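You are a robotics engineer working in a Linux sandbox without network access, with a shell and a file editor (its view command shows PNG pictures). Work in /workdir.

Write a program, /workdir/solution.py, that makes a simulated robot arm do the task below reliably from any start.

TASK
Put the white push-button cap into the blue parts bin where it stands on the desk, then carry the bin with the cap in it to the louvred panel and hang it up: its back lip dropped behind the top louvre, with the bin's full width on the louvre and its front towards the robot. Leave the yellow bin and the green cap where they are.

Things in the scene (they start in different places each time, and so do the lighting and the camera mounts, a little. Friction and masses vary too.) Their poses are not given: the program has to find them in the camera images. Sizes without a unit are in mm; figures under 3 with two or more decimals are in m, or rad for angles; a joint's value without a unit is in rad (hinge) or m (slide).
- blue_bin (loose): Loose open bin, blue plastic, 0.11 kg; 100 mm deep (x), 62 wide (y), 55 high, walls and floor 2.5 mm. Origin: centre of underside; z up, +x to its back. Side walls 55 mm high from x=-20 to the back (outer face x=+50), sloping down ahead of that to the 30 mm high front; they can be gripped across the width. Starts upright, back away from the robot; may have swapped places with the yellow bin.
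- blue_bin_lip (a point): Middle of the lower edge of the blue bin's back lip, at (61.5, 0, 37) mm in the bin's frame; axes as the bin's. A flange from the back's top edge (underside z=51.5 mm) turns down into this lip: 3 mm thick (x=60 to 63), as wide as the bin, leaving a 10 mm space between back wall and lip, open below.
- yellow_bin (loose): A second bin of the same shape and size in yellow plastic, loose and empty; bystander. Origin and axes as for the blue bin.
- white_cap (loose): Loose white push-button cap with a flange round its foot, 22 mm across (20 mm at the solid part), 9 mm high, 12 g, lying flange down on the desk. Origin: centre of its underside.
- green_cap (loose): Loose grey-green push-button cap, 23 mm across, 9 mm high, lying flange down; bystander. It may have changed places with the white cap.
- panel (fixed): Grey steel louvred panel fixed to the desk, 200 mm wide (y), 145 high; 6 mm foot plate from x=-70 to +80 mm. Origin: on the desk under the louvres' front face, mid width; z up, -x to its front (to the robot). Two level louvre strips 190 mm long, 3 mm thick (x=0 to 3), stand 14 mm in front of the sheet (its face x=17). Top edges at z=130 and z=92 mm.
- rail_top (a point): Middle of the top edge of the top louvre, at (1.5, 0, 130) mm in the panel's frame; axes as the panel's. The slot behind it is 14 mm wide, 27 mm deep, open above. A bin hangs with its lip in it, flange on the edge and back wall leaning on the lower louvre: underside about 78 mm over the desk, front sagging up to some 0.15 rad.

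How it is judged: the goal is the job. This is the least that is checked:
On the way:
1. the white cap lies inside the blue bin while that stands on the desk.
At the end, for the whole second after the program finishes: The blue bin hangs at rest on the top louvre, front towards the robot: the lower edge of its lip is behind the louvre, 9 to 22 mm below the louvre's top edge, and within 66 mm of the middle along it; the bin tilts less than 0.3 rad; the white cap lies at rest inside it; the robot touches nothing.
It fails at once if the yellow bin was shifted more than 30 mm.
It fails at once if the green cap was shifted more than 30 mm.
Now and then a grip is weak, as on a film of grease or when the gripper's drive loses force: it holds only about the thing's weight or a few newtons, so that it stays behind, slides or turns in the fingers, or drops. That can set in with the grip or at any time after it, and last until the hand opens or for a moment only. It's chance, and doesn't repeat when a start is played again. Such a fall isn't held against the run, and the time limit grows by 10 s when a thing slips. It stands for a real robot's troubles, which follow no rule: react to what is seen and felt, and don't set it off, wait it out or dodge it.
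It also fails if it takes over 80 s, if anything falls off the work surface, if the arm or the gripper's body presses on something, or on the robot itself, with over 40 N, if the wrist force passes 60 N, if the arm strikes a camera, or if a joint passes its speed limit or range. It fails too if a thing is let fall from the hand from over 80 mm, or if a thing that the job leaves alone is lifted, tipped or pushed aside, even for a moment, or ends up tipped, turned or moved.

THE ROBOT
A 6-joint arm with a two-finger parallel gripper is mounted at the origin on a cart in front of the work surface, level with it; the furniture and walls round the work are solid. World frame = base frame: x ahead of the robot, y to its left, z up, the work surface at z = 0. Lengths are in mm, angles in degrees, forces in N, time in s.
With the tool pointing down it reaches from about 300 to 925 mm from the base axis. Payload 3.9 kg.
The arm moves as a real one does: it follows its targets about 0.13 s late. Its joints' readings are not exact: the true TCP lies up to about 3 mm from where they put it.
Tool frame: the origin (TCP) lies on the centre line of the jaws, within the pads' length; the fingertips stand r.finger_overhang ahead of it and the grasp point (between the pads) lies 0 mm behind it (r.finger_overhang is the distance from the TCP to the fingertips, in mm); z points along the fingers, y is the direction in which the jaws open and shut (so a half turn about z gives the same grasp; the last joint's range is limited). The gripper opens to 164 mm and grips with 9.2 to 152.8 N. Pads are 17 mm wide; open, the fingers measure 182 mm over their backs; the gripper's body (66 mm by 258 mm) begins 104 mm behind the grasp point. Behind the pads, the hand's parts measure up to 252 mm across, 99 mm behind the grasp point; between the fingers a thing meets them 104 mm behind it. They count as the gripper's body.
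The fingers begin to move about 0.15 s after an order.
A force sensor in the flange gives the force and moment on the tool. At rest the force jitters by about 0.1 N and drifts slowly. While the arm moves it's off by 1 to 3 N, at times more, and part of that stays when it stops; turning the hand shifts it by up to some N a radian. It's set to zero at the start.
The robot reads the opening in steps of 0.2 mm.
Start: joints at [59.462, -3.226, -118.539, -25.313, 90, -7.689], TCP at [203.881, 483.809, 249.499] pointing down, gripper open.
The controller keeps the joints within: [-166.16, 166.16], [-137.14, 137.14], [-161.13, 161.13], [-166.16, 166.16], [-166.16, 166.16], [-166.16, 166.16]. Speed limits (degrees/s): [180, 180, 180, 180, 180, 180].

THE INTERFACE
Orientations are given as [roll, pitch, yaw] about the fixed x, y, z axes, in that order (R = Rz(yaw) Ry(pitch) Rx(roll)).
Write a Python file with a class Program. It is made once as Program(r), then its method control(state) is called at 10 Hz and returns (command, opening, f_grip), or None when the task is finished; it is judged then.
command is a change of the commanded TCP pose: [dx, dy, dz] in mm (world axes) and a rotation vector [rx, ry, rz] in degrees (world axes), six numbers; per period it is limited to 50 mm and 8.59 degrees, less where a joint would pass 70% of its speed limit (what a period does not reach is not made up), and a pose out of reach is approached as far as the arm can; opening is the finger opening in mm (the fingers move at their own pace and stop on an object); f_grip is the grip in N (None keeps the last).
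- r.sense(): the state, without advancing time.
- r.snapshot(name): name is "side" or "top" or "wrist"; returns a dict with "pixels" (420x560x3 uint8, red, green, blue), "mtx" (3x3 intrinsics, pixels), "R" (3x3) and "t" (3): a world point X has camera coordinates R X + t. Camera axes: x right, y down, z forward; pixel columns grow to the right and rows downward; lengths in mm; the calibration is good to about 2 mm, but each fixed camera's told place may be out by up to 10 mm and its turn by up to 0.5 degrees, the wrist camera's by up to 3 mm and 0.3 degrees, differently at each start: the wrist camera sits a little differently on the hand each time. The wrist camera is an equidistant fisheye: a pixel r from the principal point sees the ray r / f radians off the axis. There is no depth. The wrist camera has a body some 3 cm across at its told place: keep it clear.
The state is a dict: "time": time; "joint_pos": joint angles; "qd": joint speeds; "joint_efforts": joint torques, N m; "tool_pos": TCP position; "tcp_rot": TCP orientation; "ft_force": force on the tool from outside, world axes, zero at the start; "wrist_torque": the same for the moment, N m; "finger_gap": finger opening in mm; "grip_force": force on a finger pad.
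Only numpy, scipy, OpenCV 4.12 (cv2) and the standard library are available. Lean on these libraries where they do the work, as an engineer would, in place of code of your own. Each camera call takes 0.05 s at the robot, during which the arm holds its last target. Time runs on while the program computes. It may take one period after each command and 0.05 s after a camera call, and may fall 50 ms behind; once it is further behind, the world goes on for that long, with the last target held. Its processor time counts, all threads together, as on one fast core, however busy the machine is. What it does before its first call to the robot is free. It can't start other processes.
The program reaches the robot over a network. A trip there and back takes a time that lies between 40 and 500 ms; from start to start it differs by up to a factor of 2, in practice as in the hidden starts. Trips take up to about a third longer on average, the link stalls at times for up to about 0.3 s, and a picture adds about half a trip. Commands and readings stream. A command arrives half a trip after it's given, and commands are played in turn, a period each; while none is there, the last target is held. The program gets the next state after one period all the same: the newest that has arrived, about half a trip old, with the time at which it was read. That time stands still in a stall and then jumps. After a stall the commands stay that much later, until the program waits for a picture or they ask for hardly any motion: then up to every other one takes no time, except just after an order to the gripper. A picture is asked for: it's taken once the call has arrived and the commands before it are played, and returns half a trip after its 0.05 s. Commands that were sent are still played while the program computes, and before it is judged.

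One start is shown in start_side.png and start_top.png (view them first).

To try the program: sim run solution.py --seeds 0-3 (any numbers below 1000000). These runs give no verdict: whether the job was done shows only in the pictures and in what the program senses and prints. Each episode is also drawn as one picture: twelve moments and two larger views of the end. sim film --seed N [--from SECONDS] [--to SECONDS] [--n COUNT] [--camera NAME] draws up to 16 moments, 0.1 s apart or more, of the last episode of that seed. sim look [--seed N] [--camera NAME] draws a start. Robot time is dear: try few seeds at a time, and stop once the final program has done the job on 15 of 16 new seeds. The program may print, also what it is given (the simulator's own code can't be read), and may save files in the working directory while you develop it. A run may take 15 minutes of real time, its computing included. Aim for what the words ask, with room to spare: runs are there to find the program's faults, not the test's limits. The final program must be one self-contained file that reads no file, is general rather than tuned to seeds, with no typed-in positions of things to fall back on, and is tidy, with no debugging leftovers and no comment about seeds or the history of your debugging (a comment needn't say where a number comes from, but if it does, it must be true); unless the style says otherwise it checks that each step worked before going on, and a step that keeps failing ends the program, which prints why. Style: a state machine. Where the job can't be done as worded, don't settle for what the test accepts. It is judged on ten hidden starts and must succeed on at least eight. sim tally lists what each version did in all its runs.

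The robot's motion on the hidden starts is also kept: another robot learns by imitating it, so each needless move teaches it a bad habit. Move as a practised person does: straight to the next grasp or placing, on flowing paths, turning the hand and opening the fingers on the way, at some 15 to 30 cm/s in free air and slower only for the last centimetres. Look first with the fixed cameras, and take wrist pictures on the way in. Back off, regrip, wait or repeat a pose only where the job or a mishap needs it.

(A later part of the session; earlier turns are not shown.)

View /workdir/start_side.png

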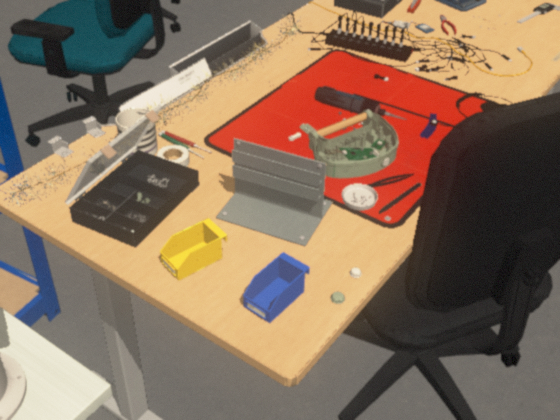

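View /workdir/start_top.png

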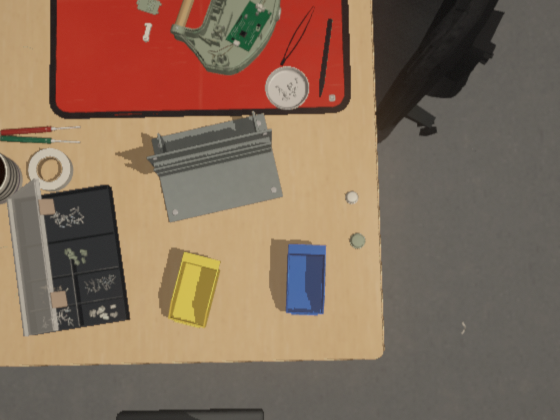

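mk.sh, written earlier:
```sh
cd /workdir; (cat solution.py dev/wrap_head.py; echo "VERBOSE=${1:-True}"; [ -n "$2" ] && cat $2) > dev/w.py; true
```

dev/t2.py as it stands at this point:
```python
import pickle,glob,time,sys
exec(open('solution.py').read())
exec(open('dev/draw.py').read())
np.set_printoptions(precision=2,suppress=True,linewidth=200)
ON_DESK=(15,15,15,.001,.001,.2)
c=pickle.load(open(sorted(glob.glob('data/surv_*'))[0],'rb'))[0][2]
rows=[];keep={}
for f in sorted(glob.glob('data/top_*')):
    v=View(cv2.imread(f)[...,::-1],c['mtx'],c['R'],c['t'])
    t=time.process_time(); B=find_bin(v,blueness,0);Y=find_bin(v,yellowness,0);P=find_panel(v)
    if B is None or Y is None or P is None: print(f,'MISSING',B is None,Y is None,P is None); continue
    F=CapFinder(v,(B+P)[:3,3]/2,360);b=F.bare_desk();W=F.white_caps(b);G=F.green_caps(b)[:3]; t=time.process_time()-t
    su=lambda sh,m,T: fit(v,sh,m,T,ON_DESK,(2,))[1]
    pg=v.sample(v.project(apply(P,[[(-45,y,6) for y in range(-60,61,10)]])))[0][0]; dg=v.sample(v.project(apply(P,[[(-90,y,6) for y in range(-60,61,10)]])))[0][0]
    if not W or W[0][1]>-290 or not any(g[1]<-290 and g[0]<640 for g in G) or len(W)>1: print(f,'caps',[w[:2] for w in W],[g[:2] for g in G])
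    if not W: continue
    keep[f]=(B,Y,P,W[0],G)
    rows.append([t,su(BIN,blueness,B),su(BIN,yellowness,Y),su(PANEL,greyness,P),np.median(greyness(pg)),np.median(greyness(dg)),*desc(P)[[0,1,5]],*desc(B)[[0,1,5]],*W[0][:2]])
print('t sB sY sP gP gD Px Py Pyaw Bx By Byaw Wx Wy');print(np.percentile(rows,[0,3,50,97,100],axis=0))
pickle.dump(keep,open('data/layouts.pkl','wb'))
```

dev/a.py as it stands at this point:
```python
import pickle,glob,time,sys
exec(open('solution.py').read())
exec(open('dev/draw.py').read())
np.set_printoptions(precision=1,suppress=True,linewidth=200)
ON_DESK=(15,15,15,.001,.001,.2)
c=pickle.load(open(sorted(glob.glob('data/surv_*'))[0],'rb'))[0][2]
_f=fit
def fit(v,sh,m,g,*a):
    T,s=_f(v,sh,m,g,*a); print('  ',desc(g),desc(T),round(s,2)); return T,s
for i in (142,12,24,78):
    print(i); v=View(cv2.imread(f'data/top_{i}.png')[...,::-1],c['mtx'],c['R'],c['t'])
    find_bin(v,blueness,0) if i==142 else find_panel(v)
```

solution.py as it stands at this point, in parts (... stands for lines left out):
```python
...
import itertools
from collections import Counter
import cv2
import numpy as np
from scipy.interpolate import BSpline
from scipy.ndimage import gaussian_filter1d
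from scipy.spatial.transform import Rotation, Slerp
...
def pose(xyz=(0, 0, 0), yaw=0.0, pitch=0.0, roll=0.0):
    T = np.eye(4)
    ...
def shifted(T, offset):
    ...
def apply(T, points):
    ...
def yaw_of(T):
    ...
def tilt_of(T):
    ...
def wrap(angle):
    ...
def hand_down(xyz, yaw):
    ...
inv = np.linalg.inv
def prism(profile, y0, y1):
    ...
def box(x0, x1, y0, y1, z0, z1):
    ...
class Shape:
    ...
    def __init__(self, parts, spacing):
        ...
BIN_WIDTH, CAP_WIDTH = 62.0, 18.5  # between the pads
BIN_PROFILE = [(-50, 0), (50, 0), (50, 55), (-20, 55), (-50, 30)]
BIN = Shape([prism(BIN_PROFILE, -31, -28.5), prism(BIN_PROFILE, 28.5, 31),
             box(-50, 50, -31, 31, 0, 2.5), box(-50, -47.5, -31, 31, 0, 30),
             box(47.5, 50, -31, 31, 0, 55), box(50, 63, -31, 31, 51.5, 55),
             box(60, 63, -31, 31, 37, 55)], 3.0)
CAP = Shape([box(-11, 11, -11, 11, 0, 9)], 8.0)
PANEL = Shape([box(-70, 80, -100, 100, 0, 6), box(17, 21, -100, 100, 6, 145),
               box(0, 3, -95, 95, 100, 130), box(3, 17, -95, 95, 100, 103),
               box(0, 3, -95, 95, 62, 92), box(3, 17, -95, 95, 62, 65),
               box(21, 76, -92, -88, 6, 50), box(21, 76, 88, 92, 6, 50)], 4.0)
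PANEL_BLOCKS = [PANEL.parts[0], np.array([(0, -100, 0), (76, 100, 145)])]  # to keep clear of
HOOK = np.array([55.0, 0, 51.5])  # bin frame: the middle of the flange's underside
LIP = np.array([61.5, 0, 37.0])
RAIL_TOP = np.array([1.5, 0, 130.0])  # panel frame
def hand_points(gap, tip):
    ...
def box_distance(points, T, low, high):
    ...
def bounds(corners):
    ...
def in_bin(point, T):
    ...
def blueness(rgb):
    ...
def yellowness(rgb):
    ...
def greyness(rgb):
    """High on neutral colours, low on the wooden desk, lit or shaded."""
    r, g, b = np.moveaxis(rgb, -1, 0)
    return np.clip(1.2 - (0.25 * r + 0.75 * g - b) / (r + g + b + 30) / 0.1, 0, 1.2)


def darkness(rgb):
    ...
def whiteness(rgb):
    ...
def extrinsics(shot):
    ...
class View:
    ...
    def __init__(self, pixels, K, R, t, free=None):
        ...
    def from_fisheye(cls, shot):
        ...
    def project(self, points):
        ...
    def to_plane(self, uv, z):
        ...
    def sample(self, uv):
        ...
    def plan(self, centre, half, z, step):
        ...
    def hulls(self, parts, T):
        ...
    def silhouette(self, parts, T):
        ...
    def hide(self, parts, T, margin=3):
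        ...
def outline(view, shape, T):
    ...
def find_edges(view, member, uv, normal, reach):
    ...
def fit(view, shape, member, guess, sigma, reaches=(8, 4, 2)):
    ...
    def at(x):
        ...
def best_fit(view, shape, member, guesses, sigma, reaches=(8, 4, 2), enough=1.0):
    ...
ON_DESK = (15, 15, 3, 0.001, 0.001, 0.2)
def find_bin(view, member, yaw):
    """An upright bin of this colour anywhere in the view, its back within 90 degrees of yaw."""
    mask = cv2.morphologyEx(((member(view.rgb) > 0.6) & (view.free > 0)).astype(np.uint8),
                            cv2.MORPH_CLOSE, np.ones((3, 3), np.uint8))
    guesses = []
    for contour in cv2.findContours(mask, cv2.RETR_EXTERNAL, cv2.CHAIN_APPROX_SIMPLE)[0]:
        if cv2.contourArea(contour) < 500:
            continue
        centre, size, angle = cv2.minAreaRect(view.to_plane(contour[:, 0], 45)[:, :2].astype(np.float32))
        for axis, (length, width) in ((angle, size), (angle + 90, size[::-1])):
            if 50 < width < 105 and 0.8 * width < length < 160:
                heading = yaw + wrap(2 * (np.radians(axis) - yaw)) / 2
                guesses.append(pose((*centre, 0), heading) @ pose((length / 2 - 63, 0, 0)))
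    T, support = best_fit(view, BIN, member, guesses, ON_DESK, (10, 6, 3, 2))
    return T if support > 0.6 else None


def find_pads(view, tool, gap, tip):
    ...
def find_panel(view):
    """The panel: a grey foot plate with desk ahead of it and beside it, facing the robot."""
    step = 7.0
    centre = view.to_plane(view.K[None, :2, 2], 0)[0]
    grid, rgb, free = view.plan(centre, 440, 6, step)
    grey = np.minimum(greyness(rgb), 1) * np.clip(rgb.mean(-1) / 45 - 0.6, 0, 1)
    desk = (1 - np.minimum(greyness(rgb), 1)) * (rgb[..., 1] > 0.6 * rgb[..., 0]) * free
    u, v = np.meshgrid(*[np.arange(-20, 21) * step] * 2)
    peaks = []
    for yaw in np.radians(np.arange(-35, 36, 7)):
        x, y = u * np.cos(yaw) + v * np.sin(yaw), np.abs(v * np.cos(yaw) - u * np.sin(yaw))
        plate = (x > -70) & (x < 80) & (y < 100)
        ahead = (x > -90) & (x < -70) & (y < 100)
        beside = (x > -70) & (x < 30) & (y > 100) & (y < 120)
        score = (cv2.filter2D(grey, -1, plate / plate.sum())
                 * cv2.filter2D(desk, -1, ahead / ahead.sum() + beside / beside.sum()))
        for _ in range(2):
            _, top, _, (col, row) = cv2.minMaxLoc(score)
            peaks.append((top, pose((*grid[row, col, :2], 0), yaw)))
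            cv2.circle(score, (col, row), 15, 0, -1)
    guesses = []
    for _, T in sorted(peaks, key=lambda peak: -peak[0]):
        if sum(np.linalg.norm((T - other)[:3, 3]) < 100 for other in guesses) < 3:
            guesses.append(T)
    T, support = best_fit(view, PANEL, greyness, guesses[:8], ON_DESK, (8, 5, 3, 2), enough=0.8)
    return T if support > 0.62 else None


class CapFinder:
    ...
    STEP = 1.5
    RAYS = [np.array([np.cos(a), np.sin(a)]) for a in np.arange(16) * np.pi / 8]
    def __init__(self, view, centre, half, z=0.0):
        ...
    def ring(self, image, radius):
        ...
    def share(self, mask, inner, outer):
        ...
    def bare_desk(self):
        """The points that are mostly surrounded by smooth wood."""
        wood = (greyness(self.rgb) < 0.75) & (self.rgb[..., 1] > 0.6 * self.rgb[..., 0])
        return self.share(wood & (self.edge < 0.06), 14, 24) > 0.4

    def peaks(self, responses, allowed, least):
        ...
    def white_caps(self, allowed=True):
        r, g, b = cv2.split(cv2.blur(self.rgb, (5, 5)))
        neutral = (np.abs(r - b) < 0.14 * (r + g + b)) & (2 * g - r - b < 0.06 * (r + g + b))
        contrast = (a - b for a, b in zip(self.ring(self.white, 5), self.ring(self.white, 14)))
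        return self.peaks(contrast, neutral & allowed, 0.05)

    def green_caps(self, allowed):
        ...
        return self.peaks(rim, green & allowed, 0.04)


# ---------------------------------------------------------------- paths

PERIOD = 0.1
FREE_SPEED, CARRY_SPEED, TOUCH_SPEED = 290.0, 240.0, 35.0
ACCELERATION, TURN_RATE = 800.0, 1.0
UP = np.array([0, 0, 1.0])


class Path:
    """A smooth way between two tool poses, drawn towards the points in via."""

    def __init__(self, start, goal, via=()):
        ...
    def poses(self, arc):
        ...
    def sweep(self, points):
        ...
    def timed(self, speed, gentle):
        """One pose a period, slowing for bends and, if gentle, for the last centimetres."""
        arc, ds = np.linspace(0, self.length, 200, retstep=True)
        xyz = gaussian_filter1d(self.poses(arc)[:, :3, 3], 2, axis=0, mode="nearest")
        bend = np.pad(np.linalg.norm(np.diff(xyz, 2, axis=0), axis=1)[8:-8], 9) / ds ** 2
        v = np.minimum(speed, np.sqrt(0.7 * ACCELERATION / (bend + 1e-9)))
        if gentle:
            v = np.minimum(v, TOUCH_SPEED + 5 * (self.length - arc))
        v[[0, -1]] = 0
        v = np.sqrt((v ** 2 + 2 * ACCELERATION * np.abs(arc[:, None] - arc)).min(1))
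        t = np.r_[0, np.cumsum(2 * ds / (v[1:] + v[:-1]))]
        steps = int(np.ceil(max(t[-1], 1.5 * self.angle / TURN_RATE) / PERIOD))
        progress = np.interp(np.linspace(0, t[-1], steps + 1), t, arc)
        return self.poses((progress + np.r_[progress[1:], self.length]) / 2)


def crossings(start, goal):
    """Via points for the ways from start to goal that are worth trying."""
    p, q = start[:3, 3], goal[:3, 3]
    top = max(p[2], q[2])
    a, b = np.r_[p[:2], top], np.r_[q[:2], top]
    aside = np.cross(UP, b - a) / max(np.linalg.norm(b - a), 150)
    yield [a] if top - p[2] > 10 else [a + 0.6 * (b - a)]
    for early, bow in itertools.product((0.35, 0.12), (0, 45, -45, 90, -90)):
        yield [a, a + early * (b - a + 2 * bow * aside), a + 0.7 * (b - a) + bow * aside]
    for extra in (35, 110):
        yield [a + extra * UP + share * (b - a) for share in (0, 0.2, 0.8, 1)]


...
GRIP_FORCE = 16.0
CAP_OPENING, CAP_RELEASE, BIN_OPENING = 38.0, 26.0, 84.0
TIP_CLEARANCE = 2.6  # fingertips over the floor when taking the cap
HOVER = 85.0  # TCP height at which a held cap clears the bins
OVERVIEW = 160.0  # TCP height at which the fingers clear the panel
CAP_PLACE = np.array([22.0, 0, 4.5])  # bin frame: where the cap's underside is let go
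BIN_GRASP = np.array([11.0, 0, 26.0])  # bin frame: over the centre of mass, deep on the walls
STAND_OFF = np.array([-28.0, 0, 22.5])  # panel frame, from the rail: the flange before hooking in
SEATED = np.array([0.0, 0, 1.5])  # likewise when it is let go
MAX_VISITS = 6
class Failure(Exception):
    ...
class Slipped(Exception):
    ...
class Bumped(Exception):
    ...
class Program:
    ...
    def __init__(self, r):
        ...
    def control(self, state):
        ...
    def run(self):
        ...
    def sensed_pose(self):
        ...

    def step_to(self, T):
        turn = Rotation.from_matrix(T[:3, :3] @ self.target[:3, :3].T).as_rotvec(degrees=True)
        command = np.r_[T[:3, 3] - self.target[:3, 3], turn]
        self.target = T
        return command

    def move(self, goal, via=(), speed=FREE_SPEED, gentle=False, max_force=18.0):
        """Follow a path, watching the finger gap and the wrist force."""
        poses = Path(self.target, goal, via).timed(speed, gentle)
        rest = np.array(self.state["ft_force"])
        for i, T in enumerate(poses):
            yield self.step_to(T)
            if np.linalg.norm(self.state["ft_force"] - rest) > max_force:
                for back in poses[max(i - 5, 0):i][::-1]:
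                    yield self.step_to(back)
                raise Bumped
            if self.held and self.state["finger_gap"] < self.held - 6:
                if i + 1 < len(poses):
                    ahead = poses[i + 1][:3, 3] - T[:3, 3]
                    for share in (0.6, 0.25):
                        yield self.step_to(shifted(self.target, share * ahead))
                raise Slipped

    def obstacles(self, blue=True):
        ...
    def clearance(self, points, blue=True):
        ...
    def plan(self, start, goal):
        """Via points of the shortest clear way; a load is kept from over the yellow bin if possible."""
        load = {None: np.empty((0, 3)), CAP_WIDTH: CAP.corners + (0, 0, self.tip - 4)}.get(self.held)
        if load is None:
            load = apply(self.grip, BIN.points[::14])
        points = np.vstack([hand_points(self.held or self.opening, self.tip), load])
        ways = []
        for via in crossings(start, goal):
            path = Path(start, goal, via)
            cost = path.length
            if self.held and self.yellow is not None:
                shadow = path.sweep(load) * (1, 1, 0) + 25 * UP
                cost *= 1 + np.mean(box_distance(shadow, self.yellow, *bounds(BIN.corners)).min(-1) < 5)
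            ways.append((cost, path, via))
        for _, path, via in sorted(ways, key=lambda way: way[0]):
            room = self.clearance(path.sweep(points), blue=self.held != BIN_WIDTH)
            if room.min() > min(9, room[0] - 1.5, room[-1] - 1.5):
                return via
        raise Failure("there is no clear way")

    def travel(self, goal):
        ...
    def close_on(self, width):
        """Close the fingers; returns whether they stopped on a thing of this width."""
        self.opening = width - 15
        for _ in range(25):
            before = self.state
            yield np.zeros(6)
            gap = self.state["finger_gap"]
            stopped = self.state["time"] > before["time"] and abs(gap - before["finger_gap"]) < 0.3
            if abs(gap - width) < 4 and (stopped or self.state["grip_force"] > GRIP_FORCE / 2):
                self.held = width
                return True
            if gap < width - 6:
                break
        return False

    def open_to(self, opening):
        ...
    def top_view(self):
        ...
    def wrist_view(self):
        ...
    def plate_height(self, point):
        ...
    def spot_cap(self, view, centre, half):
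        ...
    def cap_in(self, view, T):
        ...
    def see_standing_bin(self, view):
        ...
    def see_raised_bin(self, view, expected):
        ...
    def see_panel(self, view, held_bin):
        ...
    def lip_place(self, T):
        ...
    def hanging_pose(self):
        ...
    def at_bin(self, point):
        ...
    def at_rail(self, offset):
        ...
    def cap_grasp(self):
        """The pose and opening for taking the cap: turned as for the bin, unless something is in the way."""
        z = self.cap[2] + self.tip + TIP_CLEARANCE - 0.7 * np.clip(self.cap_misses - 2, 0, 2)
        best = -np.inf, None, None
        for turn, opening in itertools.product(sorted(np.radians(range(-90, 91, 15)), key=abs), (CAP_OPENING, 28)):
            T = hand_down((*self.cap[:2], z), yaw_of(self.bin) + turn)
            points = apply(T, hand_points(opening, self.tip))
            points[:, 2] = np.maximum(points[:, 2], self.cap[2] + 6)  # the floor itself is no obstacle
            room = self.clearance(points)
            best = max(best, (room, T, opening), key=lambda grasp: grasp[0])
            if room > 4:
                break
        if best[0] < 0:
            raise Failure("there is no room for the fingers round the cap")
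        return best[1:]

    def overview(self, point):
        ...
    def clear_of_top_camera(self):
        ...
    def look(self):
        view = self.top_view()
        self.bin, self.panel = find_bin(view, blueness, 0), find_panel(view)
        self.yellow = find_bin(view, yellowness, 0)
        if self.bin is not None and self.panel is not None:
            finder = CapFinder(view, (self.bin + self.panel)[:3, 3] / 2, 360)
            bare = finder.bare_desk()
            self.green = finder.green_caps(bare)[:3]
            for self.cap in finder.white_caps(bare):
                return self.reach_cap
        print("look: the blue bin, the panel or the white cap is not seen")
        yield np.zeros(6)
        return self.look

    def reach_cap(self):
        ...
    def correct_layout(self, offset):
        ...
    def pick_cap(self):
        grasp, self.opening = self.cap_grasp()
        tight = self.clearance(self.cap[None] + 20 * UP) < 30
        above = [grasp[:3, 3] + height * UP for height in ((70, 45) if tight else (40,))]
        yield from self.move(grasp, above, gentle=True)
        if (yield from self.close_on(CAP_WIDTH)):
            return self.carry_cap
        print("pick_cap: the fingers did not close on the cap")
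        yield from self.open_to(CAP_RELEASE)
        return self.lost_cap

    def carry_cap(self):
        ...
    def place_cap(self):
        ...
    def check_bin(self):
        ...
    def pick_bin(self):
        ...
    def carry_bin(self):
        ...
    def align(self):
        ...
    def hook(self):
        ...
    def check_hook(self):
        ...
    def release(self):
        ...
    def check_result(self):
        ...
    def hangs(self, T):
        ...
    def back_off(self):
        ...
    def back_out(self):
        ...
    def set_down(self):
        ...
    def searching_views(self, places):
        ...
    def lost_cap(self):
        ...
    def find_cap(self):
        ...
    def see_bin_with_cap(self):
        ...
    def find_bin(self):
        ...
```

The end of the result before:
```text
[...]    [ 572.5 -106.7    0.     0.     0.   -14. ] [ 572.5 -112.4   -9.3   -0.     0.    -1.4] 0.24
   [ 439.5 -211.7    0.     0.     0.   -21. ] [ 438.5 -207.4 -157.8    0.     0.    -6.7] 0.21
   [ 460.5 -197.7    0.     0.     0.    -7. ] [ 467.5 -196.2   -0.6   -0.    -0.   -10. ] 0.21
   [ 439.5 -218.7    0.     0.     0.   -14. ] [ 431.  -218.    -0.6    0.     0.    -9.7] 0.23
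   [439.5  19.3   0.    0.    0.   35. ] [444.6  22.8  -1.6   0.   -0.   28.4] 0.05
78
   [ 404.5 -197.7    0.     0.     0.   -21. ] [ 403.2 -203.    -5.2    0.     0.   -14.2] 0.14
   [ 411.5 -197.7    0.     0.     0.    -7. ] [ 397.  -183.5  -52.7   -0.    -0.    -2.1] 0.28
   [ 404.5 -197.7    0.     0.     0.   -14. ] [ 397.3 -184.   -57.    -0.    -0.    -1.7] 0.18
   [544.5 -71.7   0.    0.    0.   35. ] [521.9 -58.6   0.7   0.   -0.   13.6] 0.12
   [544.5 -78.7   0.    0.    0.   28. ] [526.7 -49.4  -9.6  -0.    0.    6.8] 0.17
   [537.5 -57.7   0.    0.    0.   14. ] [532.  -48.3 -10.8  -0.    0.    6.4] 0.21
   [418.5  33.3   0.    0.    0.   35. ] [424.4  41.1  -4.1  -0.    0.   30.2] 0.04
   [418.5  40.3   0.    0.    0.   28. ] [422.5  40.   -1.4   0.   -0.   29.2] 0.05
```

```bash
cd /workdir; python3 - <<'E'
s=open('solution.py').read()
def rep(a,b,n=1):
    global s
    assert s.count(a)>=1,a
    s=s.replace(a,b)
rep("return np.clip(1.2 - (0.25 * r + 0.75 * g - b) / (r + g + b + 30) / 0.1, 0, 1.2)","return np.clip(1.2 - (0.25 * r + 0.75 * g - b) / (r + g + b + 30) / 0.07, 0, 1.2)\n\n\ndef is_wood(rgb):\n    return (greyness(rgb) < 0.55) & (rgb[..., 1] > 0.6 * rgb[..., 0])")
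rep('''    grey = np.minimum(greyness(rgb), 1) * np.clip(rgb.mean(-1) / 45 - 0.6, 0, 1)
    desk = (1 - np.minimum(greyness(rgb), 1)) * (rgb[..., 1] > 0.6 * rgb[..., 0]) * free
''','''    grey = (greyness(rgb) > 0.55) * np.clip(rgb.mean(-1) / 45 - 0.5, 0, 1) * (blueness(rgb) < 0.5)
    desk = (is_wood(rgb) & free).astype(np.float32)
''')
rep("(cv2.filter2D(grey, -1, plate / plate.sum())\n","(cv2.filter2D(grey, -1, plate / plate.sum()) ** 2\n")
rep('''        wood = (greyness(self.rgb) < 0.75) & (self.rgb[..., 1] > 0.6 * self.rgb[..., 0])
        return self.share(wood & (self.edge < 0.06), 14, 24) > 0.4''','''        return self.share(is_wood(self.rgb) & (self.edge < 0.06), 14, 24) > 0.4''')
rep('''        contrast = (a - b for a, b in zip(self.ring(self.white, 5), self.ring(self.white, 14)))''','''        contrast = ((inner - outer) * seen for inner, outer, seen in
                    zip(self.ring(self.white, 5), self.ring(self.white, 14), self.ring(self.free, 17)))''')
a=s.index("    mask = cv2.morphologyEx(((member"); b=s.index("        if cv2.contourArea")
s=s[:a]+'''    level, contours, guesses = member(view.rgb) * view.free, [], []
    for threshold in (0.6, 0.33):
        mask = cv2.morphologyEx((level > threshold).astype(np.uint8), cv2.MORPH_CLOSE, np.ones((3, 3), np.uint8))
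        contours += cv2.findContours(mask, cv2.RETR_EXTERNAL, cv2.CHAIN_APPROX_SIMPLE)[0]
    for contour in contours:
'''+s[b:]
rep('''ON_DESK, (10, 6, 3, 2))
    return T if support > 0.6 else None''','''ON_DESK, (10, 6, 3, 2), enough=0.8)
    return T if support > 0.45 else None''')
open('solution.py','w').write(s)
E
sed -i 's/if not W or W\[0\]\[1\]>-290 or not any(g\[1\]<-290 and g\[0\]<640 for g in G) or len(W)>1/if not W or W[0][1]>-290 or not any(g[1]<-290 and g[0]<640 for g in G) or any(np.linalg.norm(g-W[0])<45 for g in G)/' dev/t2.py
OMP_NUM_THREADS=1 OPENBLAS_NUM_THREADS=1 python3 dev/t2.py
```

```text
data/top_130.png caps [array([ 498.61, -316.79])] [array([ 581.11, -318.29]), array([ 497.11, -298.79])]
t sB sY sP gP gD Px Py Pyaw Bx By Byaw Wx Wy
[[   0.25    0.67    0.67    0.76    0.75    0.    599.83 -160.51  -14.09  385.68 -289.95  -13.58  453.66 -385.21]
 [   0.26    0.81    0.75    0.79    0.83    0.    607.25 -150.33  -13.51  391.5  -282.49  -11.35  459.82 -380.2 ]
 [   0.29    0.94    0.9     0.9     1.05    0.    637.55  -88.45   -1.84  420.59 -225.75    4.48  510.82 -348.08]
 [   0.42    1.      0.99    0.97    1.2     0.23  665.19  -20.98   10.5   446.8   -49.75   21.07  582.31 -317.81]
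 [   0.86    1.      1.      0.97    1.2     0.31  668.8    -8.     11.86  450.31  -31.59   22.6   590.78 -310.51]]
```

```bash
cd /workdir; python3 - <<'E'
s=open('solution.py').read()
def rep(a,b,n=1):
    global s
    assert s.count(a)>=1,a
    s=s.replace(a,b)
rep('''            self.green = finder.green_caps(bare)[:3]
            for self.cap in finder.white_caps(bare):
                return self.reach_cap
''','''            white = finder.white_caps(bare)
            if white:
                self.cap = white[0]
                self.green = [p for p in finder.green_caps(bare) if np.linalg.norm(p - self.cap) > 28][:3]
                return self.reach_cap
''')
open('solution.py','w').write(s)
E
cat > dev/t4.py <<'E'
import pickle,glob,time,sys
exec(open('solution.py').read())
np.set_printoptions(precision=1,suppress=True,linewidth=200)
K=pickle.load(open('data/layouts.pkl','rb'))
fl=lambda T: pose((*T[:2,3],0),yaw_of(T))
rows=[];ims=[]
for f,(B,Y,P,W,G) in K.items():
    p=Program.__new__(Program);p.tip=11;p.bin,p.yellow,p.panel,p.cap=fl(B),fl(Y),fl(P),W;p.green=[g for g in G if np.linalg.norm(g-W)>28];p.cap_misses=0;p.held=None
    im=np.full((330,330,3),255,np.uint8); px=lambda q:np.c_[(60-q[:,1])*.7,(760-q[:,0])*.7].astype(np.int32)
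    for T,sh,c in((p.bin,BIN,(255,0,0)),(p.yellow,BIN,(0,200,200)),(p.panel,PANEL,(99,99,99))):
        for part in sh.parts: cv2.polylines(im,[cv2.convexHull(px(apply(T,part)))],True,c)
    try:
        t=time.process_time();g,p.opening=p.cap_grasp();row=[np.degrees(yaw_of(g)-yaw_of(B)),p.opening,p.clearance(apply(g,hand_points(p.opening,11))+6*UP),time.process_time()-t]
        cv2.polylines(im,[cv2.convexHull(px(apply(g,box(-33,33,-129,129,0,1).reshape(-1,3))))],True,(0,150,0))
        def leg(a,b,c):
            t=time.process_time();via=p.plan(a,b);pa=Path(a,b,via);n=len(pa.timed(240,False));t=time.process_time()-t
            cv2.polylines(im,[px(pa.points)],False,c)
            return [len(via),pa.length/np.linalg.norm((a-b)[:3,3]),pa.points[:,2].max(),t]
        hov=g@pose((-30,0,11-HOVER))
        row+=leg(hand_down((204,484,249),1.17),hov,(0,0,0))
        tight=p.clearance(p.cap[None]+20*UP)<30
        above=[g[:3,3]+h*UP for h in ((70,45) if tight else (40,))]
        row+=[p.clearance(Path(hov,g,above).sweep(hand_points(p.opening,11))).min()]
        p.held=CAP_WIDTH; row+=leg(g,p.at_bin((10,0,HOVER)),(0,0,255))
        p.held=BIN_WIDTH; a=p.at_bin(BIN_GRASP); p.grip=inv(a)@p.bin; row+=leg(a,p.at_rail(STAND_OFF),(255,0,255))
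        rows.append(row); ims.append(im)
        if abs(row[0])>1 or row[8]<4: print(f,np.array(row))
    except Failure as e: print(f,e)
print(np.percentile(rows,[0,5,50,95,100],axis=0).round(2).T.tolist())
cv2.imwrite('dev/m.png',np.vstack([np.hstack(ims[k:k+6]) for k in range(0,24,6)]))
E
OMP_NUM_THREADS=1 OPENBLAS_NUM_THREADS=1 python3 dev/t4.py
```

View /workdir/dev/m.png

```text
data/top_113.png [ 15.   38.   28.4   0.    1.    1.  249.    0.   28.4   1.    1.1  85.    0.    1.    1.1 127.    0. ]
data/top_114.png [  0.   38.    4.4   0.    1.    1.  249.    0.    2.4   3.    1.2  85.    0.1   1.    1.1 127.    0. ]
data/top_121.png [  0.   38.    3.9   0.    1.    1.  249.    0.    3.1   3.    1.3  85.    0.    1.    1.1 127.    0. ]
data/top_136.png [ 15.   38.   29.8   0.    1.    1.  249.    0.   29.8   1.    1.1  85.    0.    1.    1.1 127.    0. ]
data/top_37.png [  0.   38.    5.6   0.    1.    1.  249.    0.   -1.4   3.    1.6  85.    0.1   1.    1.1 127.    0. ]
data/top_71.png [ -0.   38.    4.7   0.    1.    1.  249.    0.    4.    3.    1.3  85.    0.    1.    1.1 127.    0. ]
data/top_83.png [ 15.   38.   29.5   0.    1.    1.  249.    0.   29.5   1.    1.1  85.    0.    1.    1.1 127.    0. ]
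data/top_86.png [-15.   38.    8.1   0.    1.    1.  249.    0.    7.6   3.    1.2  85.    0.    1.    1.1 127.    0. ]
data/top_92.png [  0.   38.    4.4   0.    1.    1.  249.    0.    1.3   3.    1.4  85.    0.    1.    1.1 127.    0. ]
[[-15.0, -0.0, 0.0, 0.0, 15.0], [28.0, 38.0, 38.0, 38.0, 38.0], [3.95, 6.78, 36.71, 60.16, 65.94], [0.0, 0.0, 0.0, 0.0, 0.01], [1.0, 1.0, 1.0, 1.0, 1.0], [1.01, 1.01, 1.01, 1.01, 1.01], [249.0, 249.0, 249.0, 249.0, 249.0], [0.01, 0.01, 0.01, 0.02, 0.04], [-1.41, 6.07, 36.36, 57.6, 62.7], [1.0, 1.0, 3.0, 3.0, 4.0], [1.04, 1.05, 1.15, 1.32, 1.9], [85.0, 85.0, 85.0, 85.0, 195.0], [0.01, 0.02, 0.02, 0.03, 0.1], [1.0, 1.0, 1.0, 3.0, 3.0], [1.09, 1.1, 1.14, 1.28, 1.41], [127.0, 127.0, 127.0, 127.0, 127.0], [0.02, 0.02, 0.03, 0.03, 0.05]]
```

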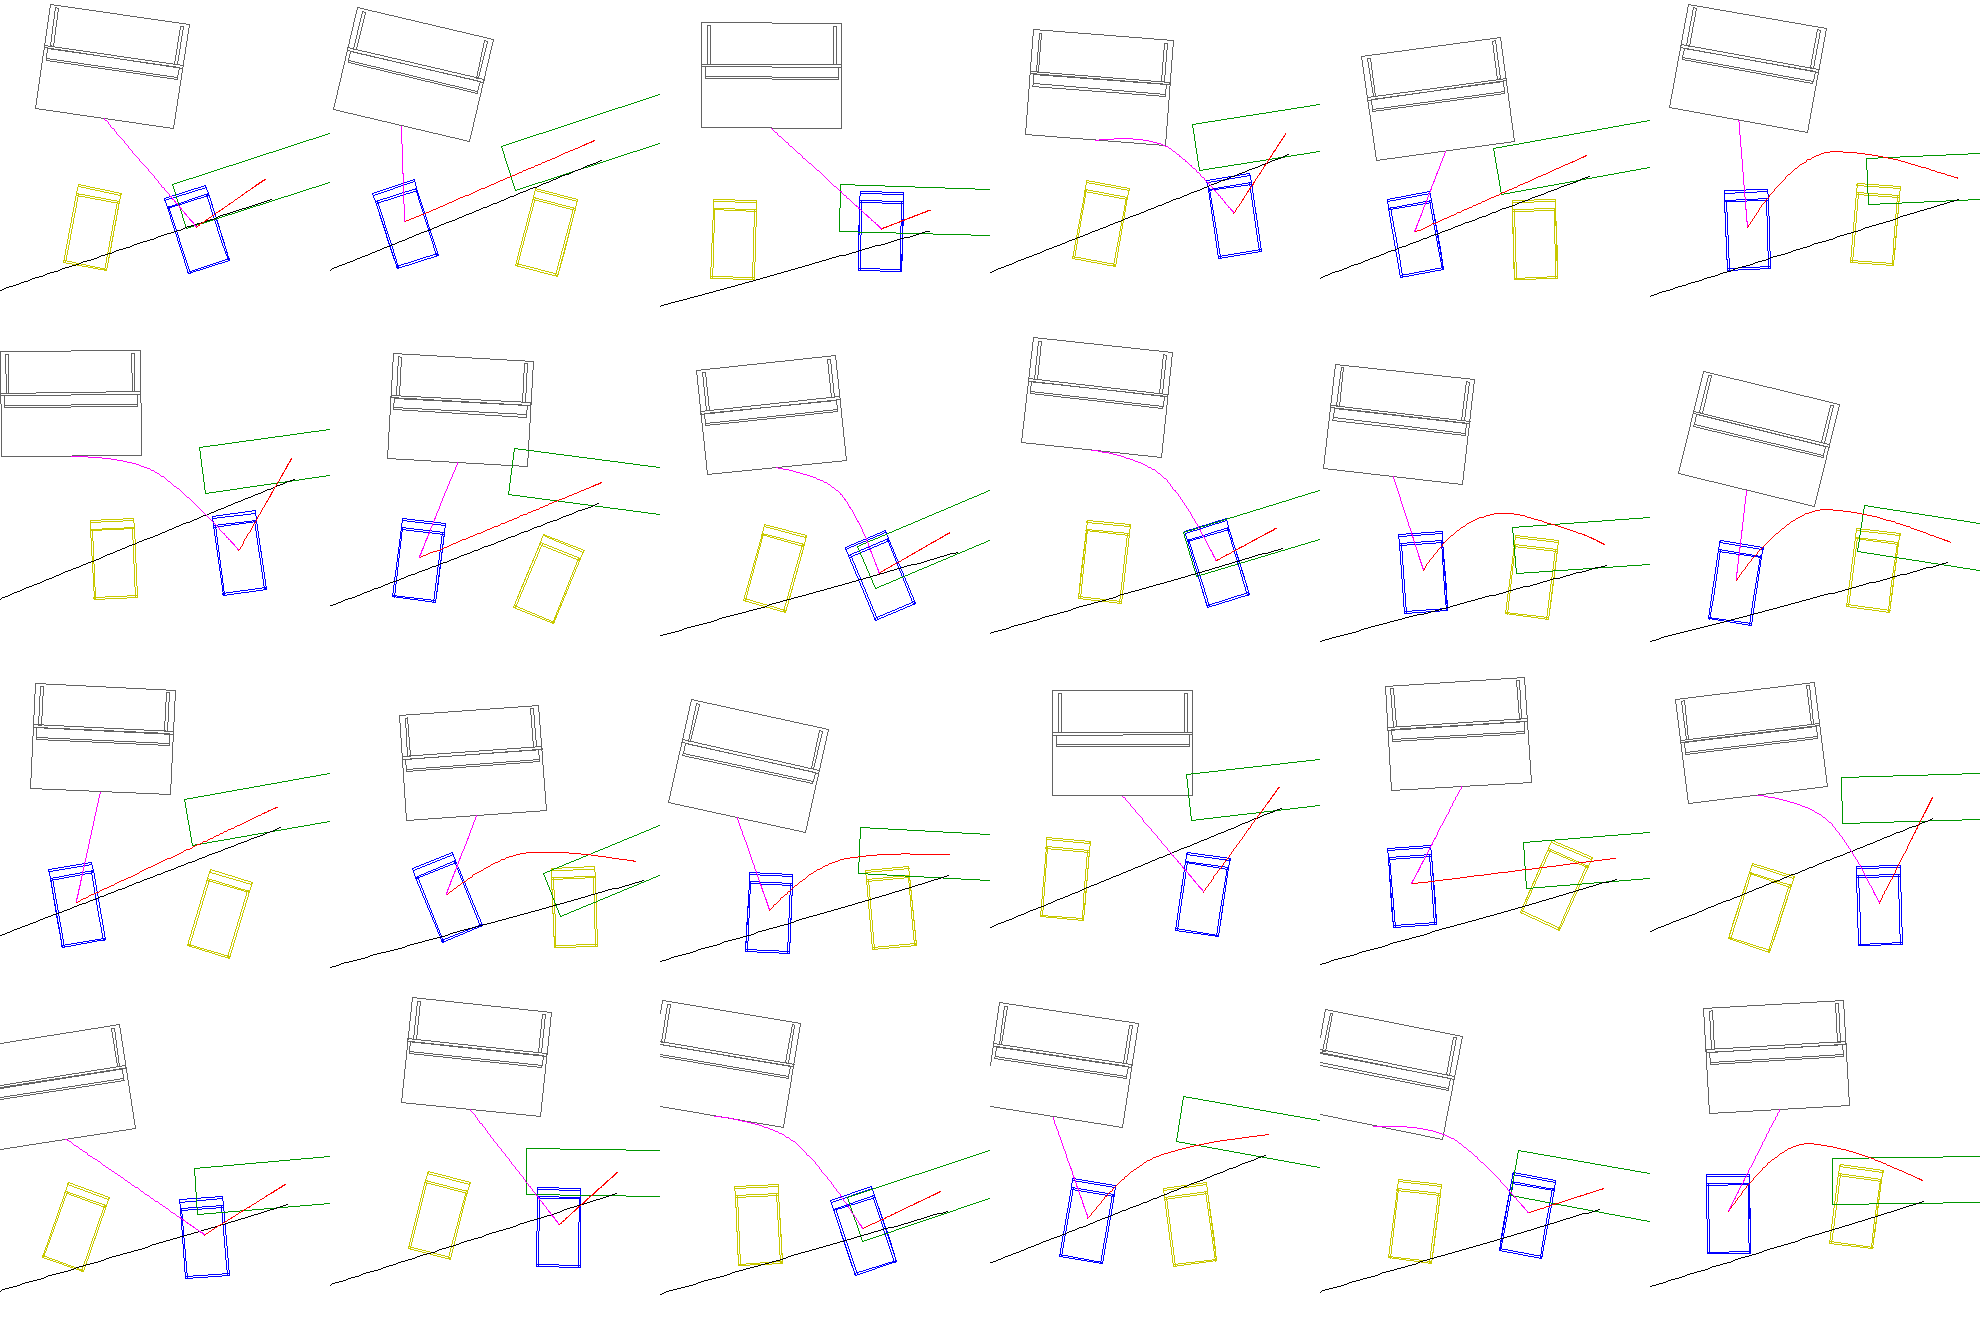

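```bash
cd /workdir; python3 - <<'E'
s=open('solution.py').read()
def rep(a,b,n=1):
    global s
    assert s.count(a)>=1,a
    s=s.replace(a,b)
rep("(0, 45, -45, 90, -90)","(0, 45, -45)")
rep('''    for extra in (35, 110):
        yield [a + extra * UP + share * (b - a) for share in (0, 0.2, 0.8, 1)]''','''    yield [a - 10 * UP, a + 4 * UP, a + 0.3 * (b - a) + 4 * UP]
    for extra in (35, 110):
        yield [a + extra * UP + share * (b - a) for share in (0, 0.2, 0.8, 1)]''')
rep("a load is kept from over the yellow bin if possible","if possible the blue bin does not pass over the yellow one")
rep("if self.held and self.yellow is not None:","if self.held == BIN_WIDTH and self.yellow is not None:")
rep("min(9, room[0] - 1.5, room[-1] - 1.5)","min(9, 0.8 * room[0] - 1, 0.8 * room[-1] - 1)")
rep("(CAP_OPENING, 28)","(CAP_OPENING, 30)")
rep("            if room > 4:","            if room > 8:")
rep('''        tight = self.clearance(self.cap[None] + 20 * UP) < 30
        above = [grasp[:3, 3] + height * UP for height in ((70, 45) if tight else (40,))]
        yield from self.move(grasp, above, gentle=True)
''','''        yield from self.move(grasp, self.plan(grasp, self.target)[::-1], gentle=True)
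''')
rep("< 65","< 80")
open('solution.py','w').write(s)
t=open('dev/t4.py').read()
t=t.replace("above=[g[:3,3]+h*UP for h in ((70,45) if tight else (40,))]","above=p.plan(g,hov)[::-1]").replace("row[8]<4","row[8]<6 or row[11]>90")
open('dev/t4.py','w').write(t)
E
OMP_NUM_THREADS=1 OPENBLAS_NUM_THREADS=1 python3 dev/t4.py
cat > dev/inj_turn.py <<'E'

Logged=Program
class Program(Logged):
    n=0
    def pick_bin(s):
        s.n+=1
        if s.n>1: return (yield from Base.pick_bin(s))
        k=int(abs(s.bin[1,3])*10)%4 if MODE is None else MODE
        pit,dz=[(0.25,6),(-0.3,12),(0.55,8),(0.0,20)][k]; print('INJECT turn',pit,dz)
        nominal=s.at_bin(BIN_GRASP); g=shifted(nominal@pose(pitch=pit),dz*UP)
        yield from s.move(g,[g[:3,3]+45*UP],gentle=True)
        yield from s.close_on(BIN_WIDTH)
        yield from s.move(shifted(nominal,50*UP),[g[:3,3]+30*UP])
        s.grip,s.shifts=inv(nominal)@s.bin,0
        return s.carry_bin
E
for m in 0 1 2; do (echo "MODE=$m"; cat dev/inj_turn.py) > dev/i.py; sh dev/mk.sh False dev/i.py; sim run dev/w.py --seeds $((8+m*7))-$((8+m*7)); done
```

```text
data/top_113.png [ 15.   38.   28.4   0.    1.    1.  249.    0.   28.4   1.    1.1  85.    0.    1.    1.1 127.    0. ]
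data/top_121.png [-15.   30.    7.7   0.    1.    1.  249.    0.    6.5   3.    1.3  85.    0.    1.    1.1 127.    0. ]
data/top_122.png [-15.   38.   13.4   0.    1.    1.  249.    0.   12.9   3.    1.1  85.    0.    1.    1.1 127.    0. ]
data/top_130.png [-60.   38.    9.3   0.    1.    1.  249.    0.    8.    3.    1.2  89.    0.1   1.    1.1 127.    0. ]
data/top_136.png [ 15.   38.   29.8   0.    1.    1.  249.    0.   29.8   1.    1.1  85.    0.    1.    1.1 127.    0. ]
data/top_37.png [-15.   38.   13.1   0.    1.    1.  249.    0.   11.9   3.    1.4  85.    0.    1.    1.1 127.    0. ]
data/top_71.png [-15.   38.   10.3   0.    1.    1.  249.    0.    9.    3.    1.2  89.    0.    1.    1.1 127.    0. ]
data/top_83.png [ 15.   38.   29.5   0.    1.    1.  249.    0.   29.5   1.    1.1  85.    0.    1.    1.1 127.    0. ]
data/top_86.png [-15.   38.    8.1   0.    1.    1.  249.    0.    7.7   3.    1.2  85.    0.    1.    1.1 127.    0. ]
data/top_92.png [-15.   38.   11.8   0.    1.    1.  249.    0.   10.5   3.    1.4  85.    0.    1.    1.1 127.    0. ]
[[-60.0, -0.0, 0.0, 0.0, 15.0], [30.0, 38.0, 38.0, 38.0, 38.0], [7.55, 10.35, 36.71, 60.16, 65.94], [0.0, 0.0, 0.0, 0.0, 0.02], [1.0, 1.0, 1.0, 1.0, 1.0], [1.01, 1.01, 1.01, 1.01, 1.01], [249.0, 249.0, 249.0, 249.0, 249.0], [0.01, 0.01, 0.01, 0.02, 0.03], [6.36, 10.2, 36.6, 57.6, 63.12], [1.0, 1.0, 3.0, 3.0, 3.0], [1.04, 1.05, 1.13, 1.31, 1.37], [85.0, 85.0, 85.0, 85.0, 89.0], [0.01, 0.01, 0.02, 0.03, 0.06], [1.0, 1.0, 1.0, 3.0, 3.0], [1.09, 1.1, 1.14, 1.28, 1.33], [127.0, 127.0, 127.0, 127.0, 127.0], [0.02, 0.02, 0.02, 0.03, 0.06]]
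seed 8: ran (29.42 s, 0.66 s of it while the program computed)
  peaks (forces smoothed over 0.04 s; joint_speed as a share of its limit): {'wrist_N': 23.63, 'joint_speed': 0.66}
  printed:
    /workdir/data/run_8965907696.pkl
    look@0.4 reach_cap@0.4 pick_cap@5.3 [yaw 1 bin 1 room 12] carry_cap@6.9 place_cap@9.2 check_bin@11.3 pick_bin@11.9 INJECT turn 0.25 6
    carry_bin@13.8 align@14.9       grip [ 10.3   0.1  38.6 179.9  -7.9   0.2] hook 
    align@15.7       grip [ 11.1   0.2  36.7 179.9 -10.9  -0. ] hook 
    hook@16.0 hook: the bin met the panel
    check_hook@17.3 check_hook: the lip is not in the slot
          grip [ 22.7   0.2  40.5 179.9  11.   -0.2] hook [-33.     0.69  30.71]
    back_out@17.6 align@18.4 align: the bin has slipped too far
          grip [ 23.1   0.1  38.3 179.9   4.7  -0. ] hook 
    set_down@18.8 check_bin@21.2 pick_bin@21.8 carry_bin@23.3 align@24.5       grip [  13.5   -0.2   21.  -180.     1.3    0.5] hook 
    hook@24.8 check_hook@25.8       grip [ 15.8  -0.1  18.6 180.    2.3   0.3] hook [-1.43 -0.78  4.11]
    release@26.3 check_result@27.5 Done: the bin hangs on the top louvre with the cap in it.
seed 8 drawn, picture: /workdir/pics/film_24_8.png
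1 run
seed 15: ran (20.48 s, 0.57 s of it while the program computed)
  peaks (forces smoothed over 0.04 s; joint_speed as a share of its limit): {'wrist_N': 5.84, 'joint_speed': 0.62}
  printed:
    /workdir/data/run_9065313174.pkl
    look@0.2 reach_cap@0.2 pick_cap@5.1 [yaw 1 bin 1 room 38] carry_cap@6.9 place_cap@9.2 check_bin@11.3 pick_bin@11.8 INJECT turn -0.3 12
    carry_bin@13.7 align@14.9       grip [ 10.8   0.2  38.3 179.9  17.2   0.4] hook 
    align@15.9       grip [ 11.2   0.2  39.2 180.   17.3   0.3] hook 
    hook@16.2 check_hook@17.1       grip [ 15.3   0.2  29.  179.9   5.1   0.4] hook [-0.09  0.09  3.26]
    release@17.4 check_result@18.6 Done: the bin hangs on the top louvre with the cap in it.
seed 15 drawn, picture: /workdir/pics/film_25_15.png
1 run
seed 22: ran (44.31 s, 0.77 s of it while the program computed)
  peaks (forces smoothed over 0.04 s; joint_speed as a share of its limit): {'wrist_N': 53.23, 'joint_speed': 0.69}
  printed:
    /workdir/data/run_9133456073.pkl
    look@0.3 reach_cap@0.3 pick_cap@5.7 [yaw 17 bin 17 room 49] carry_cap@7.5    *** WEAK 7.7 carry_cap gf 1.6 [ 586. -357.   14.]
       *** end 8.0 carry_cap gf 16.0 [ 586. -355.   19.]
    place_cap@9.8 check_bin@11.9 pick_bin@12.3 INJECT turn 0.55 8
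    carry_bin@14.9 align@16.1       grip [ 12.8  -0.2  39.  180.  -20.3   0. ] hook 
    align@17.2       grip [ 12.3  -0.2  39.  180.  -19.    0.1] hook 
    hook@17.5 hook: the bin met the panel
    check_hook@18.7 check_hook: the lip is not in the slot
          grip [ 27.9  -0.2  41.1 180.   -2.5  -0.3] hook [-42.09  -0.01  28.67]
    back_out@19.1 align@19.8 align: the bin has slipped too far
          grip [ 27.5  -0.2  41.  180.   -3.6  -0.1] hook 
    set_down@20.2 check_bin@22.8 pick_bin@23.3 carry_bin@24.6 carry_bin: met something
    back_off@25.4 set_down@25.4 check_bin@26.8 pick_bin@27.2 carry_bin@28.6 carry_bin: met something
    back_off@29.3 set_down@29.3 check_bin@30.7 pick_bin@31.2 carry_bin@32.6 carry_bin: met something
    back_off@33.3 set_down@33.3 check_bin@34.7 pick_bin@35.1 carry_bin@36.5 carry_bin: met something
    back_off@37.2 set_down@37.2 check_bin@38.6 pick_bin@39.1 carry_bin@40.5 carry_bin: met something
    back_off@41.4 set_down@41.4 Stopped in check_bin: this step keeps failing.
seed 22 drawn, picture: /workdir/pics/film_26_22.png
1 run
```

```bash
cd /workdir; cat > dev/a.py <<'E'
import pickle,sys
exec(open('solution.py').read()); exec(open('dev/draw.py').read())
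rows=[]
for f in ('8965907696','9065313174','9133456073'):
    L=pickle.load(open(f'data/run_{f}.pkl','rb'))
    S=[s for s in L['shots'] if s[0] in('align','check_hook','check_bin')][1:7]
    I=[cv2.resize(s[2]['pixels'][110:270,200:380,::-1],None,fx=1.8,fy=1.8,interpolation=cv2.INTER_CUBIC) for s in S]
    for i,s in zip(I,S): cv2.putText(i,s[0],(3,15),0,.5,(0,0,255))
    rows.append(np.hstack(I+[I[0]*0]*(6-len(I))))
cv2.imwrite('dev/m.png',np.vstack(rows))
E
python3 dev/a.py; sim film --seed 22 --from 15.5 --to 26 --n 16 --camera side
```

View /workdir/dev/m.png

```text
picture: /workdir/pics/part_1_22.png
```

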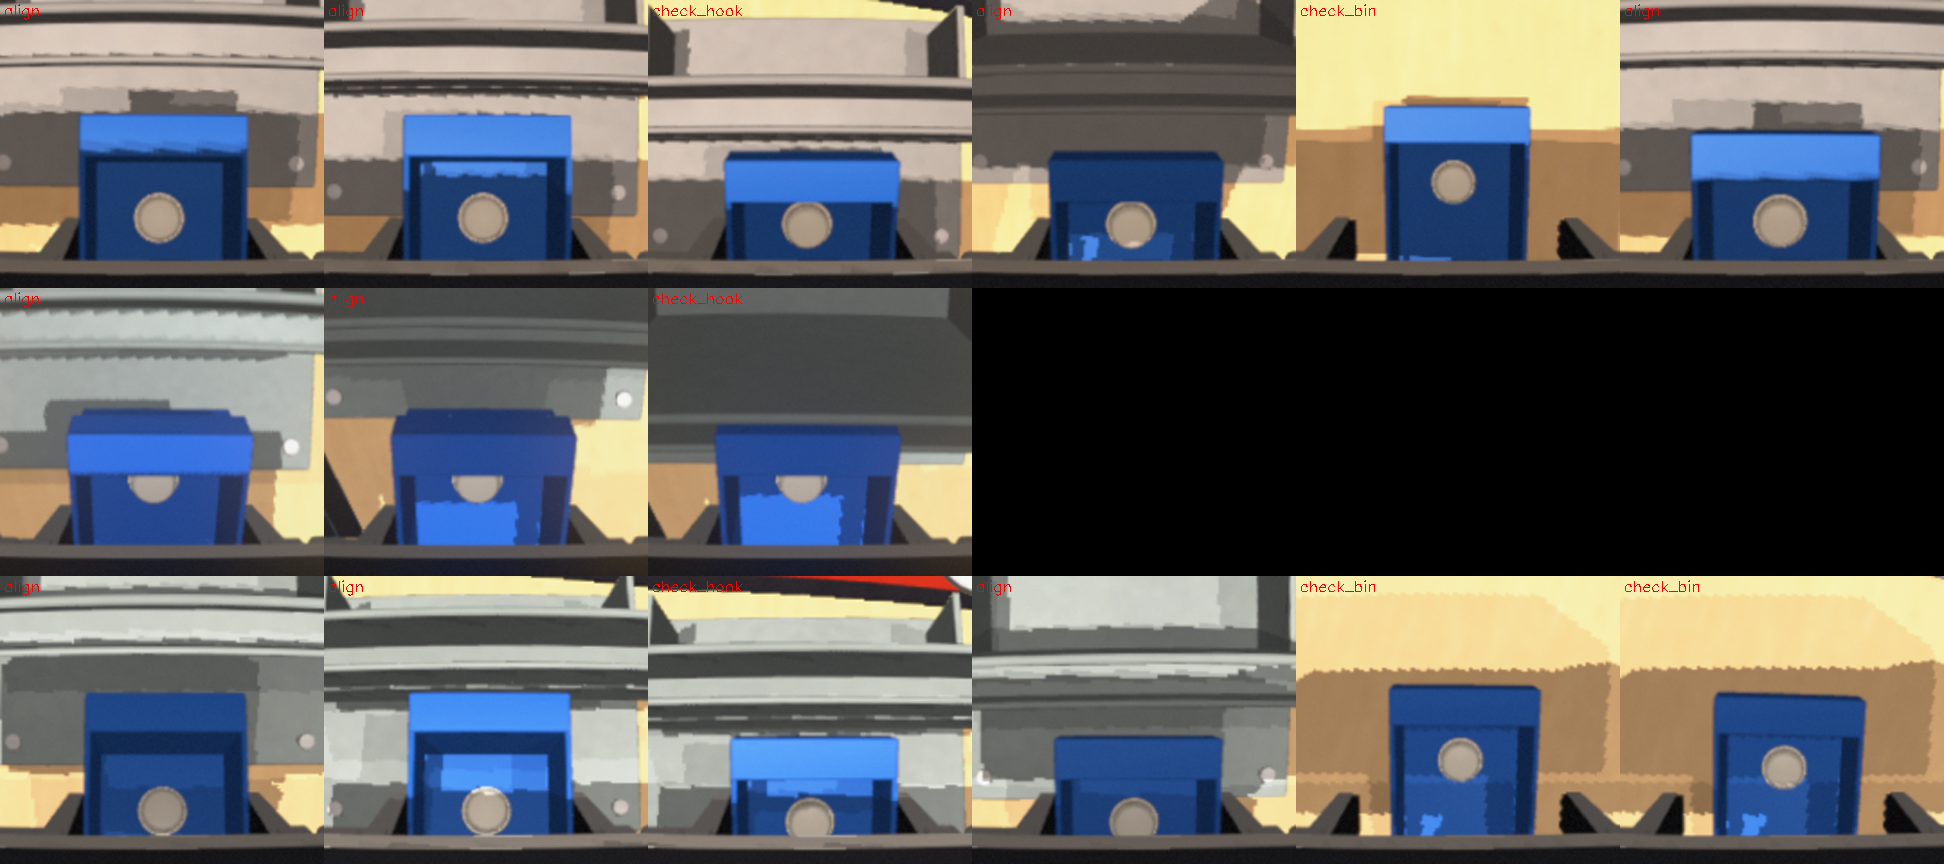

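```bash
cd /workdir; python3 - <<'E'
s=open('solution.py').read()
def rep(a,b,n=1):
    global s
    assert s.count(a)>=1,a
    s=s.replace(a,b)
rep("ACCELERATION, TURN_RATE = 800.0, 1.0","ACCELERATION, TURN_RATE = 800.0, 0.85")
rep('''        steps = int(np.ceil(max(t[-1], 1.5 * self.angle / TURN_RATE) / PERIOD))
''','''        u = arc / self.length
        peak_turn = (self.angle * 6 * u * (1 - u) * v / self.length).max()
        steps = int(np.ceil(t[-1] * max(1, peak_turn / TURN_RATE) / PERIOD))
''')
rep('''                self.held = width
                return True''','''                self.held = width
                self.resync()
                return True''')
rep('''    def move(self''','''    def resync(self):
        """With the arm at rest, drop any part of the commands that the controller did not follow."""
        if np.abs(self.state["qd"]).max() < 1 and np.linalg.norm(self.state["tool_pos"] - self.target[:3, 3]) > 3:
            self.target = self.sensed_pose()

    def move(self''')
open('solution.py','w').write(s)
E
cat > dev/a.py <<'E'
import pickle,sys,glob
exec(open('solution.py').read()); exec(open('dev/draw.py').read())
np.set_printoptions(precision=1,suppress=True,linewidth=200)
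for f,tr in (('8965907696',(14.3,32)),('9065313174',(-17.2,38)),('9133456073',(31.5,34)),('8197509317',(0,26)),('8174057910',(0,26)),('7891005281',(0,26))):
    L=pickle.load(open(f'data/run_{f}.pkl','rb'))
    s0=L['shots'][0]; st=s0[3]; he=extrinsics(s0[2])@pose(st['tool_pos'],*np.radians(st['tcp_rot'][::-1]))
    mount=None
    for s in L['shots'][2:]:
        tool=inv(extrinsics(s[2]))@he; v=View.from_fisheye(s[2]); v.hide([box(-31,31,-140,140,-180,-104)],tool,0)
        if mount is None: mount=find_pads(v,tool,38,11)
        if s[0]=='check_hook': break
        if s[0]!='align': continue
        v.t=v.t+mount; v.hide([box(-10,10,-43,43,-104,11),box(-31,31,-140,140,-180,-104)],tool,2)
        ex=tool@inv(hand_down(BIN_GRASP,0)); print(f,tr)
        for sp in (.15,.5):
          for p in (0,-.3,.3):
            T,su=fit(v,BIN,blueness,ex@pose(BIN_GRASP,pitch=p)@pose(-BIN_GRASP),(15,3,15,.01,sp,.03),(14,8,4,2))
            print('    ',sp,p,desc(inv(T)@tool)[[0,2,4]],round(su,2),end='')
          print()
E
python3 dev/a.py
```

```text
8965907696 (14.3, 32)
     0.15 0 [10.2 38.9 -7.7] 1.0     0.15 -0.3 [24.1 55.6 30.8] 0.58     0.15 0.3 [ 11.5  36.2 -12.2] 1.0
     0.5 0 [10.7 37.8 -9.6] 1.0     0.5 -0.3 [24.9 54.3 33.6] 0.48     0.5 0.3 [ 11.   37.3 -10.6] 1.0
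8965907696 (14.3, 32)
     0.15 0 [10.9 37.3 -9.9] 1.0     0.15 -0.3 [19.6 48.4 32.3] 0.6     0.15 0.3 [ 12.4  34.3 -14.9] 1.0
     0.5 0 [ 11.8  35.5 -13. ] 1.0     0.5 -0.3 [23.  49.4 38.1] 0.63     0.5 0.3 [ 12.2  34.6 -14.3] 1.0
9065313174 (-17.2, 38)
     0.15 0 [11.6 29.9  4.8] 0.78     0.15 -0.3 [11.6 38.1 17.2] 1.0     0.15 0.3 [15.2 21.  -9.8] 0.7
     0.5 0 [10.3 43.2 22.4] 0.82     0.5 -0.3 [11.6 38.1 17.2] 1.0     0.5 0.3 [12.5 26.1 -3.5] 0.69
9065313174 (-17.2, 38)
     0.15 0 [11.2 39.3 16.3] 0.83     0.15 -0.3 [11.9 38.9 17.3] 1.0     0.15 0.3 [ 15.7  22.3 -10.7] 0.73
     0.5 0 [12.3 25.4 -4.4] 0.78     0.5 -0.3 [11.9 38.9 17.3] 1.0     0.5 0.3 [13.7 25.1 -7. ] 0.72
9133456073 (31.5, 34)
     0.15 0 [14.6 57.9 14.3] 0.79     0.15 -0.3 [33.4 19.8 49.2] 0.37     0.15 0.3 [ 12.7  39.3 -19.9] 1.0
     0.5 0 [17.2 58.5 17.4] 0.72     0.5 -0.3 [38.2  6.3 72.5] 0.51     0.5 0.3 [ 12.8  38.9 -20.5] 1.0
9133456073 (31.5, 34)
     0.15 0 [ 11.1  42.3 -13.5] 1.0     0.15 -0.3 [21.4 43.7 41.8] 0.74     0.15 0.3 [ 12.2  39.1 -18.6] 1.0
     0.5 0 [10.4 47.2 -5.8] 0.92     0.5 -0.3 [39.2  8.8 69.9] 0.51     0.5 0.3 [ 12.4  38.4 -20. ] 1.0
8197509317 (0, 26)
     0.15 0 [11.4 25.6  1.4] 1.0     0.15 -0.3 [ 9.6 31.9 10.7] 0.91     0.15 0.3 [13.1 21.6 -5.5] 0.95
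     0.5 0 [11.4 25.7  1.5] 1.0     0.5 -0.3 [10.2 30.2  8.2] 0.89     0.5 0.3 [11.4 25.5  1.1] 1.0
8174057910 (0, 26)
     0.15 0 [10.9 29.9  1.5] 1.0     0.15 -0.3 [ 9.5 37.8 13.4] 0.98     0.15 0.3 [12.  26.  -4.4] 1.0
     0.5 0 [10.9 30.   1.6] 1.0     0.5 -0.3 [ 9.5 37.8 13.4] 0.98     0.5 0.3 [10.9 29.8  1.5] 1.0
7891005281 (0, 26)
     0.15 0 [10.6 28.9  1.6] 1.0     0.15 -0.3 [ 8.8 37.4 15. ] 0.94     0.15 0.3 [12.3 24.2 -5.5] 0.95
     0.5 0 [10.5 29.1  2. ] 1.0     0.5 -0.3 [ 8.8 37.4 15. ] 0.95     0.5 0.3 [10.7 28.4  1. ] 1.0
```

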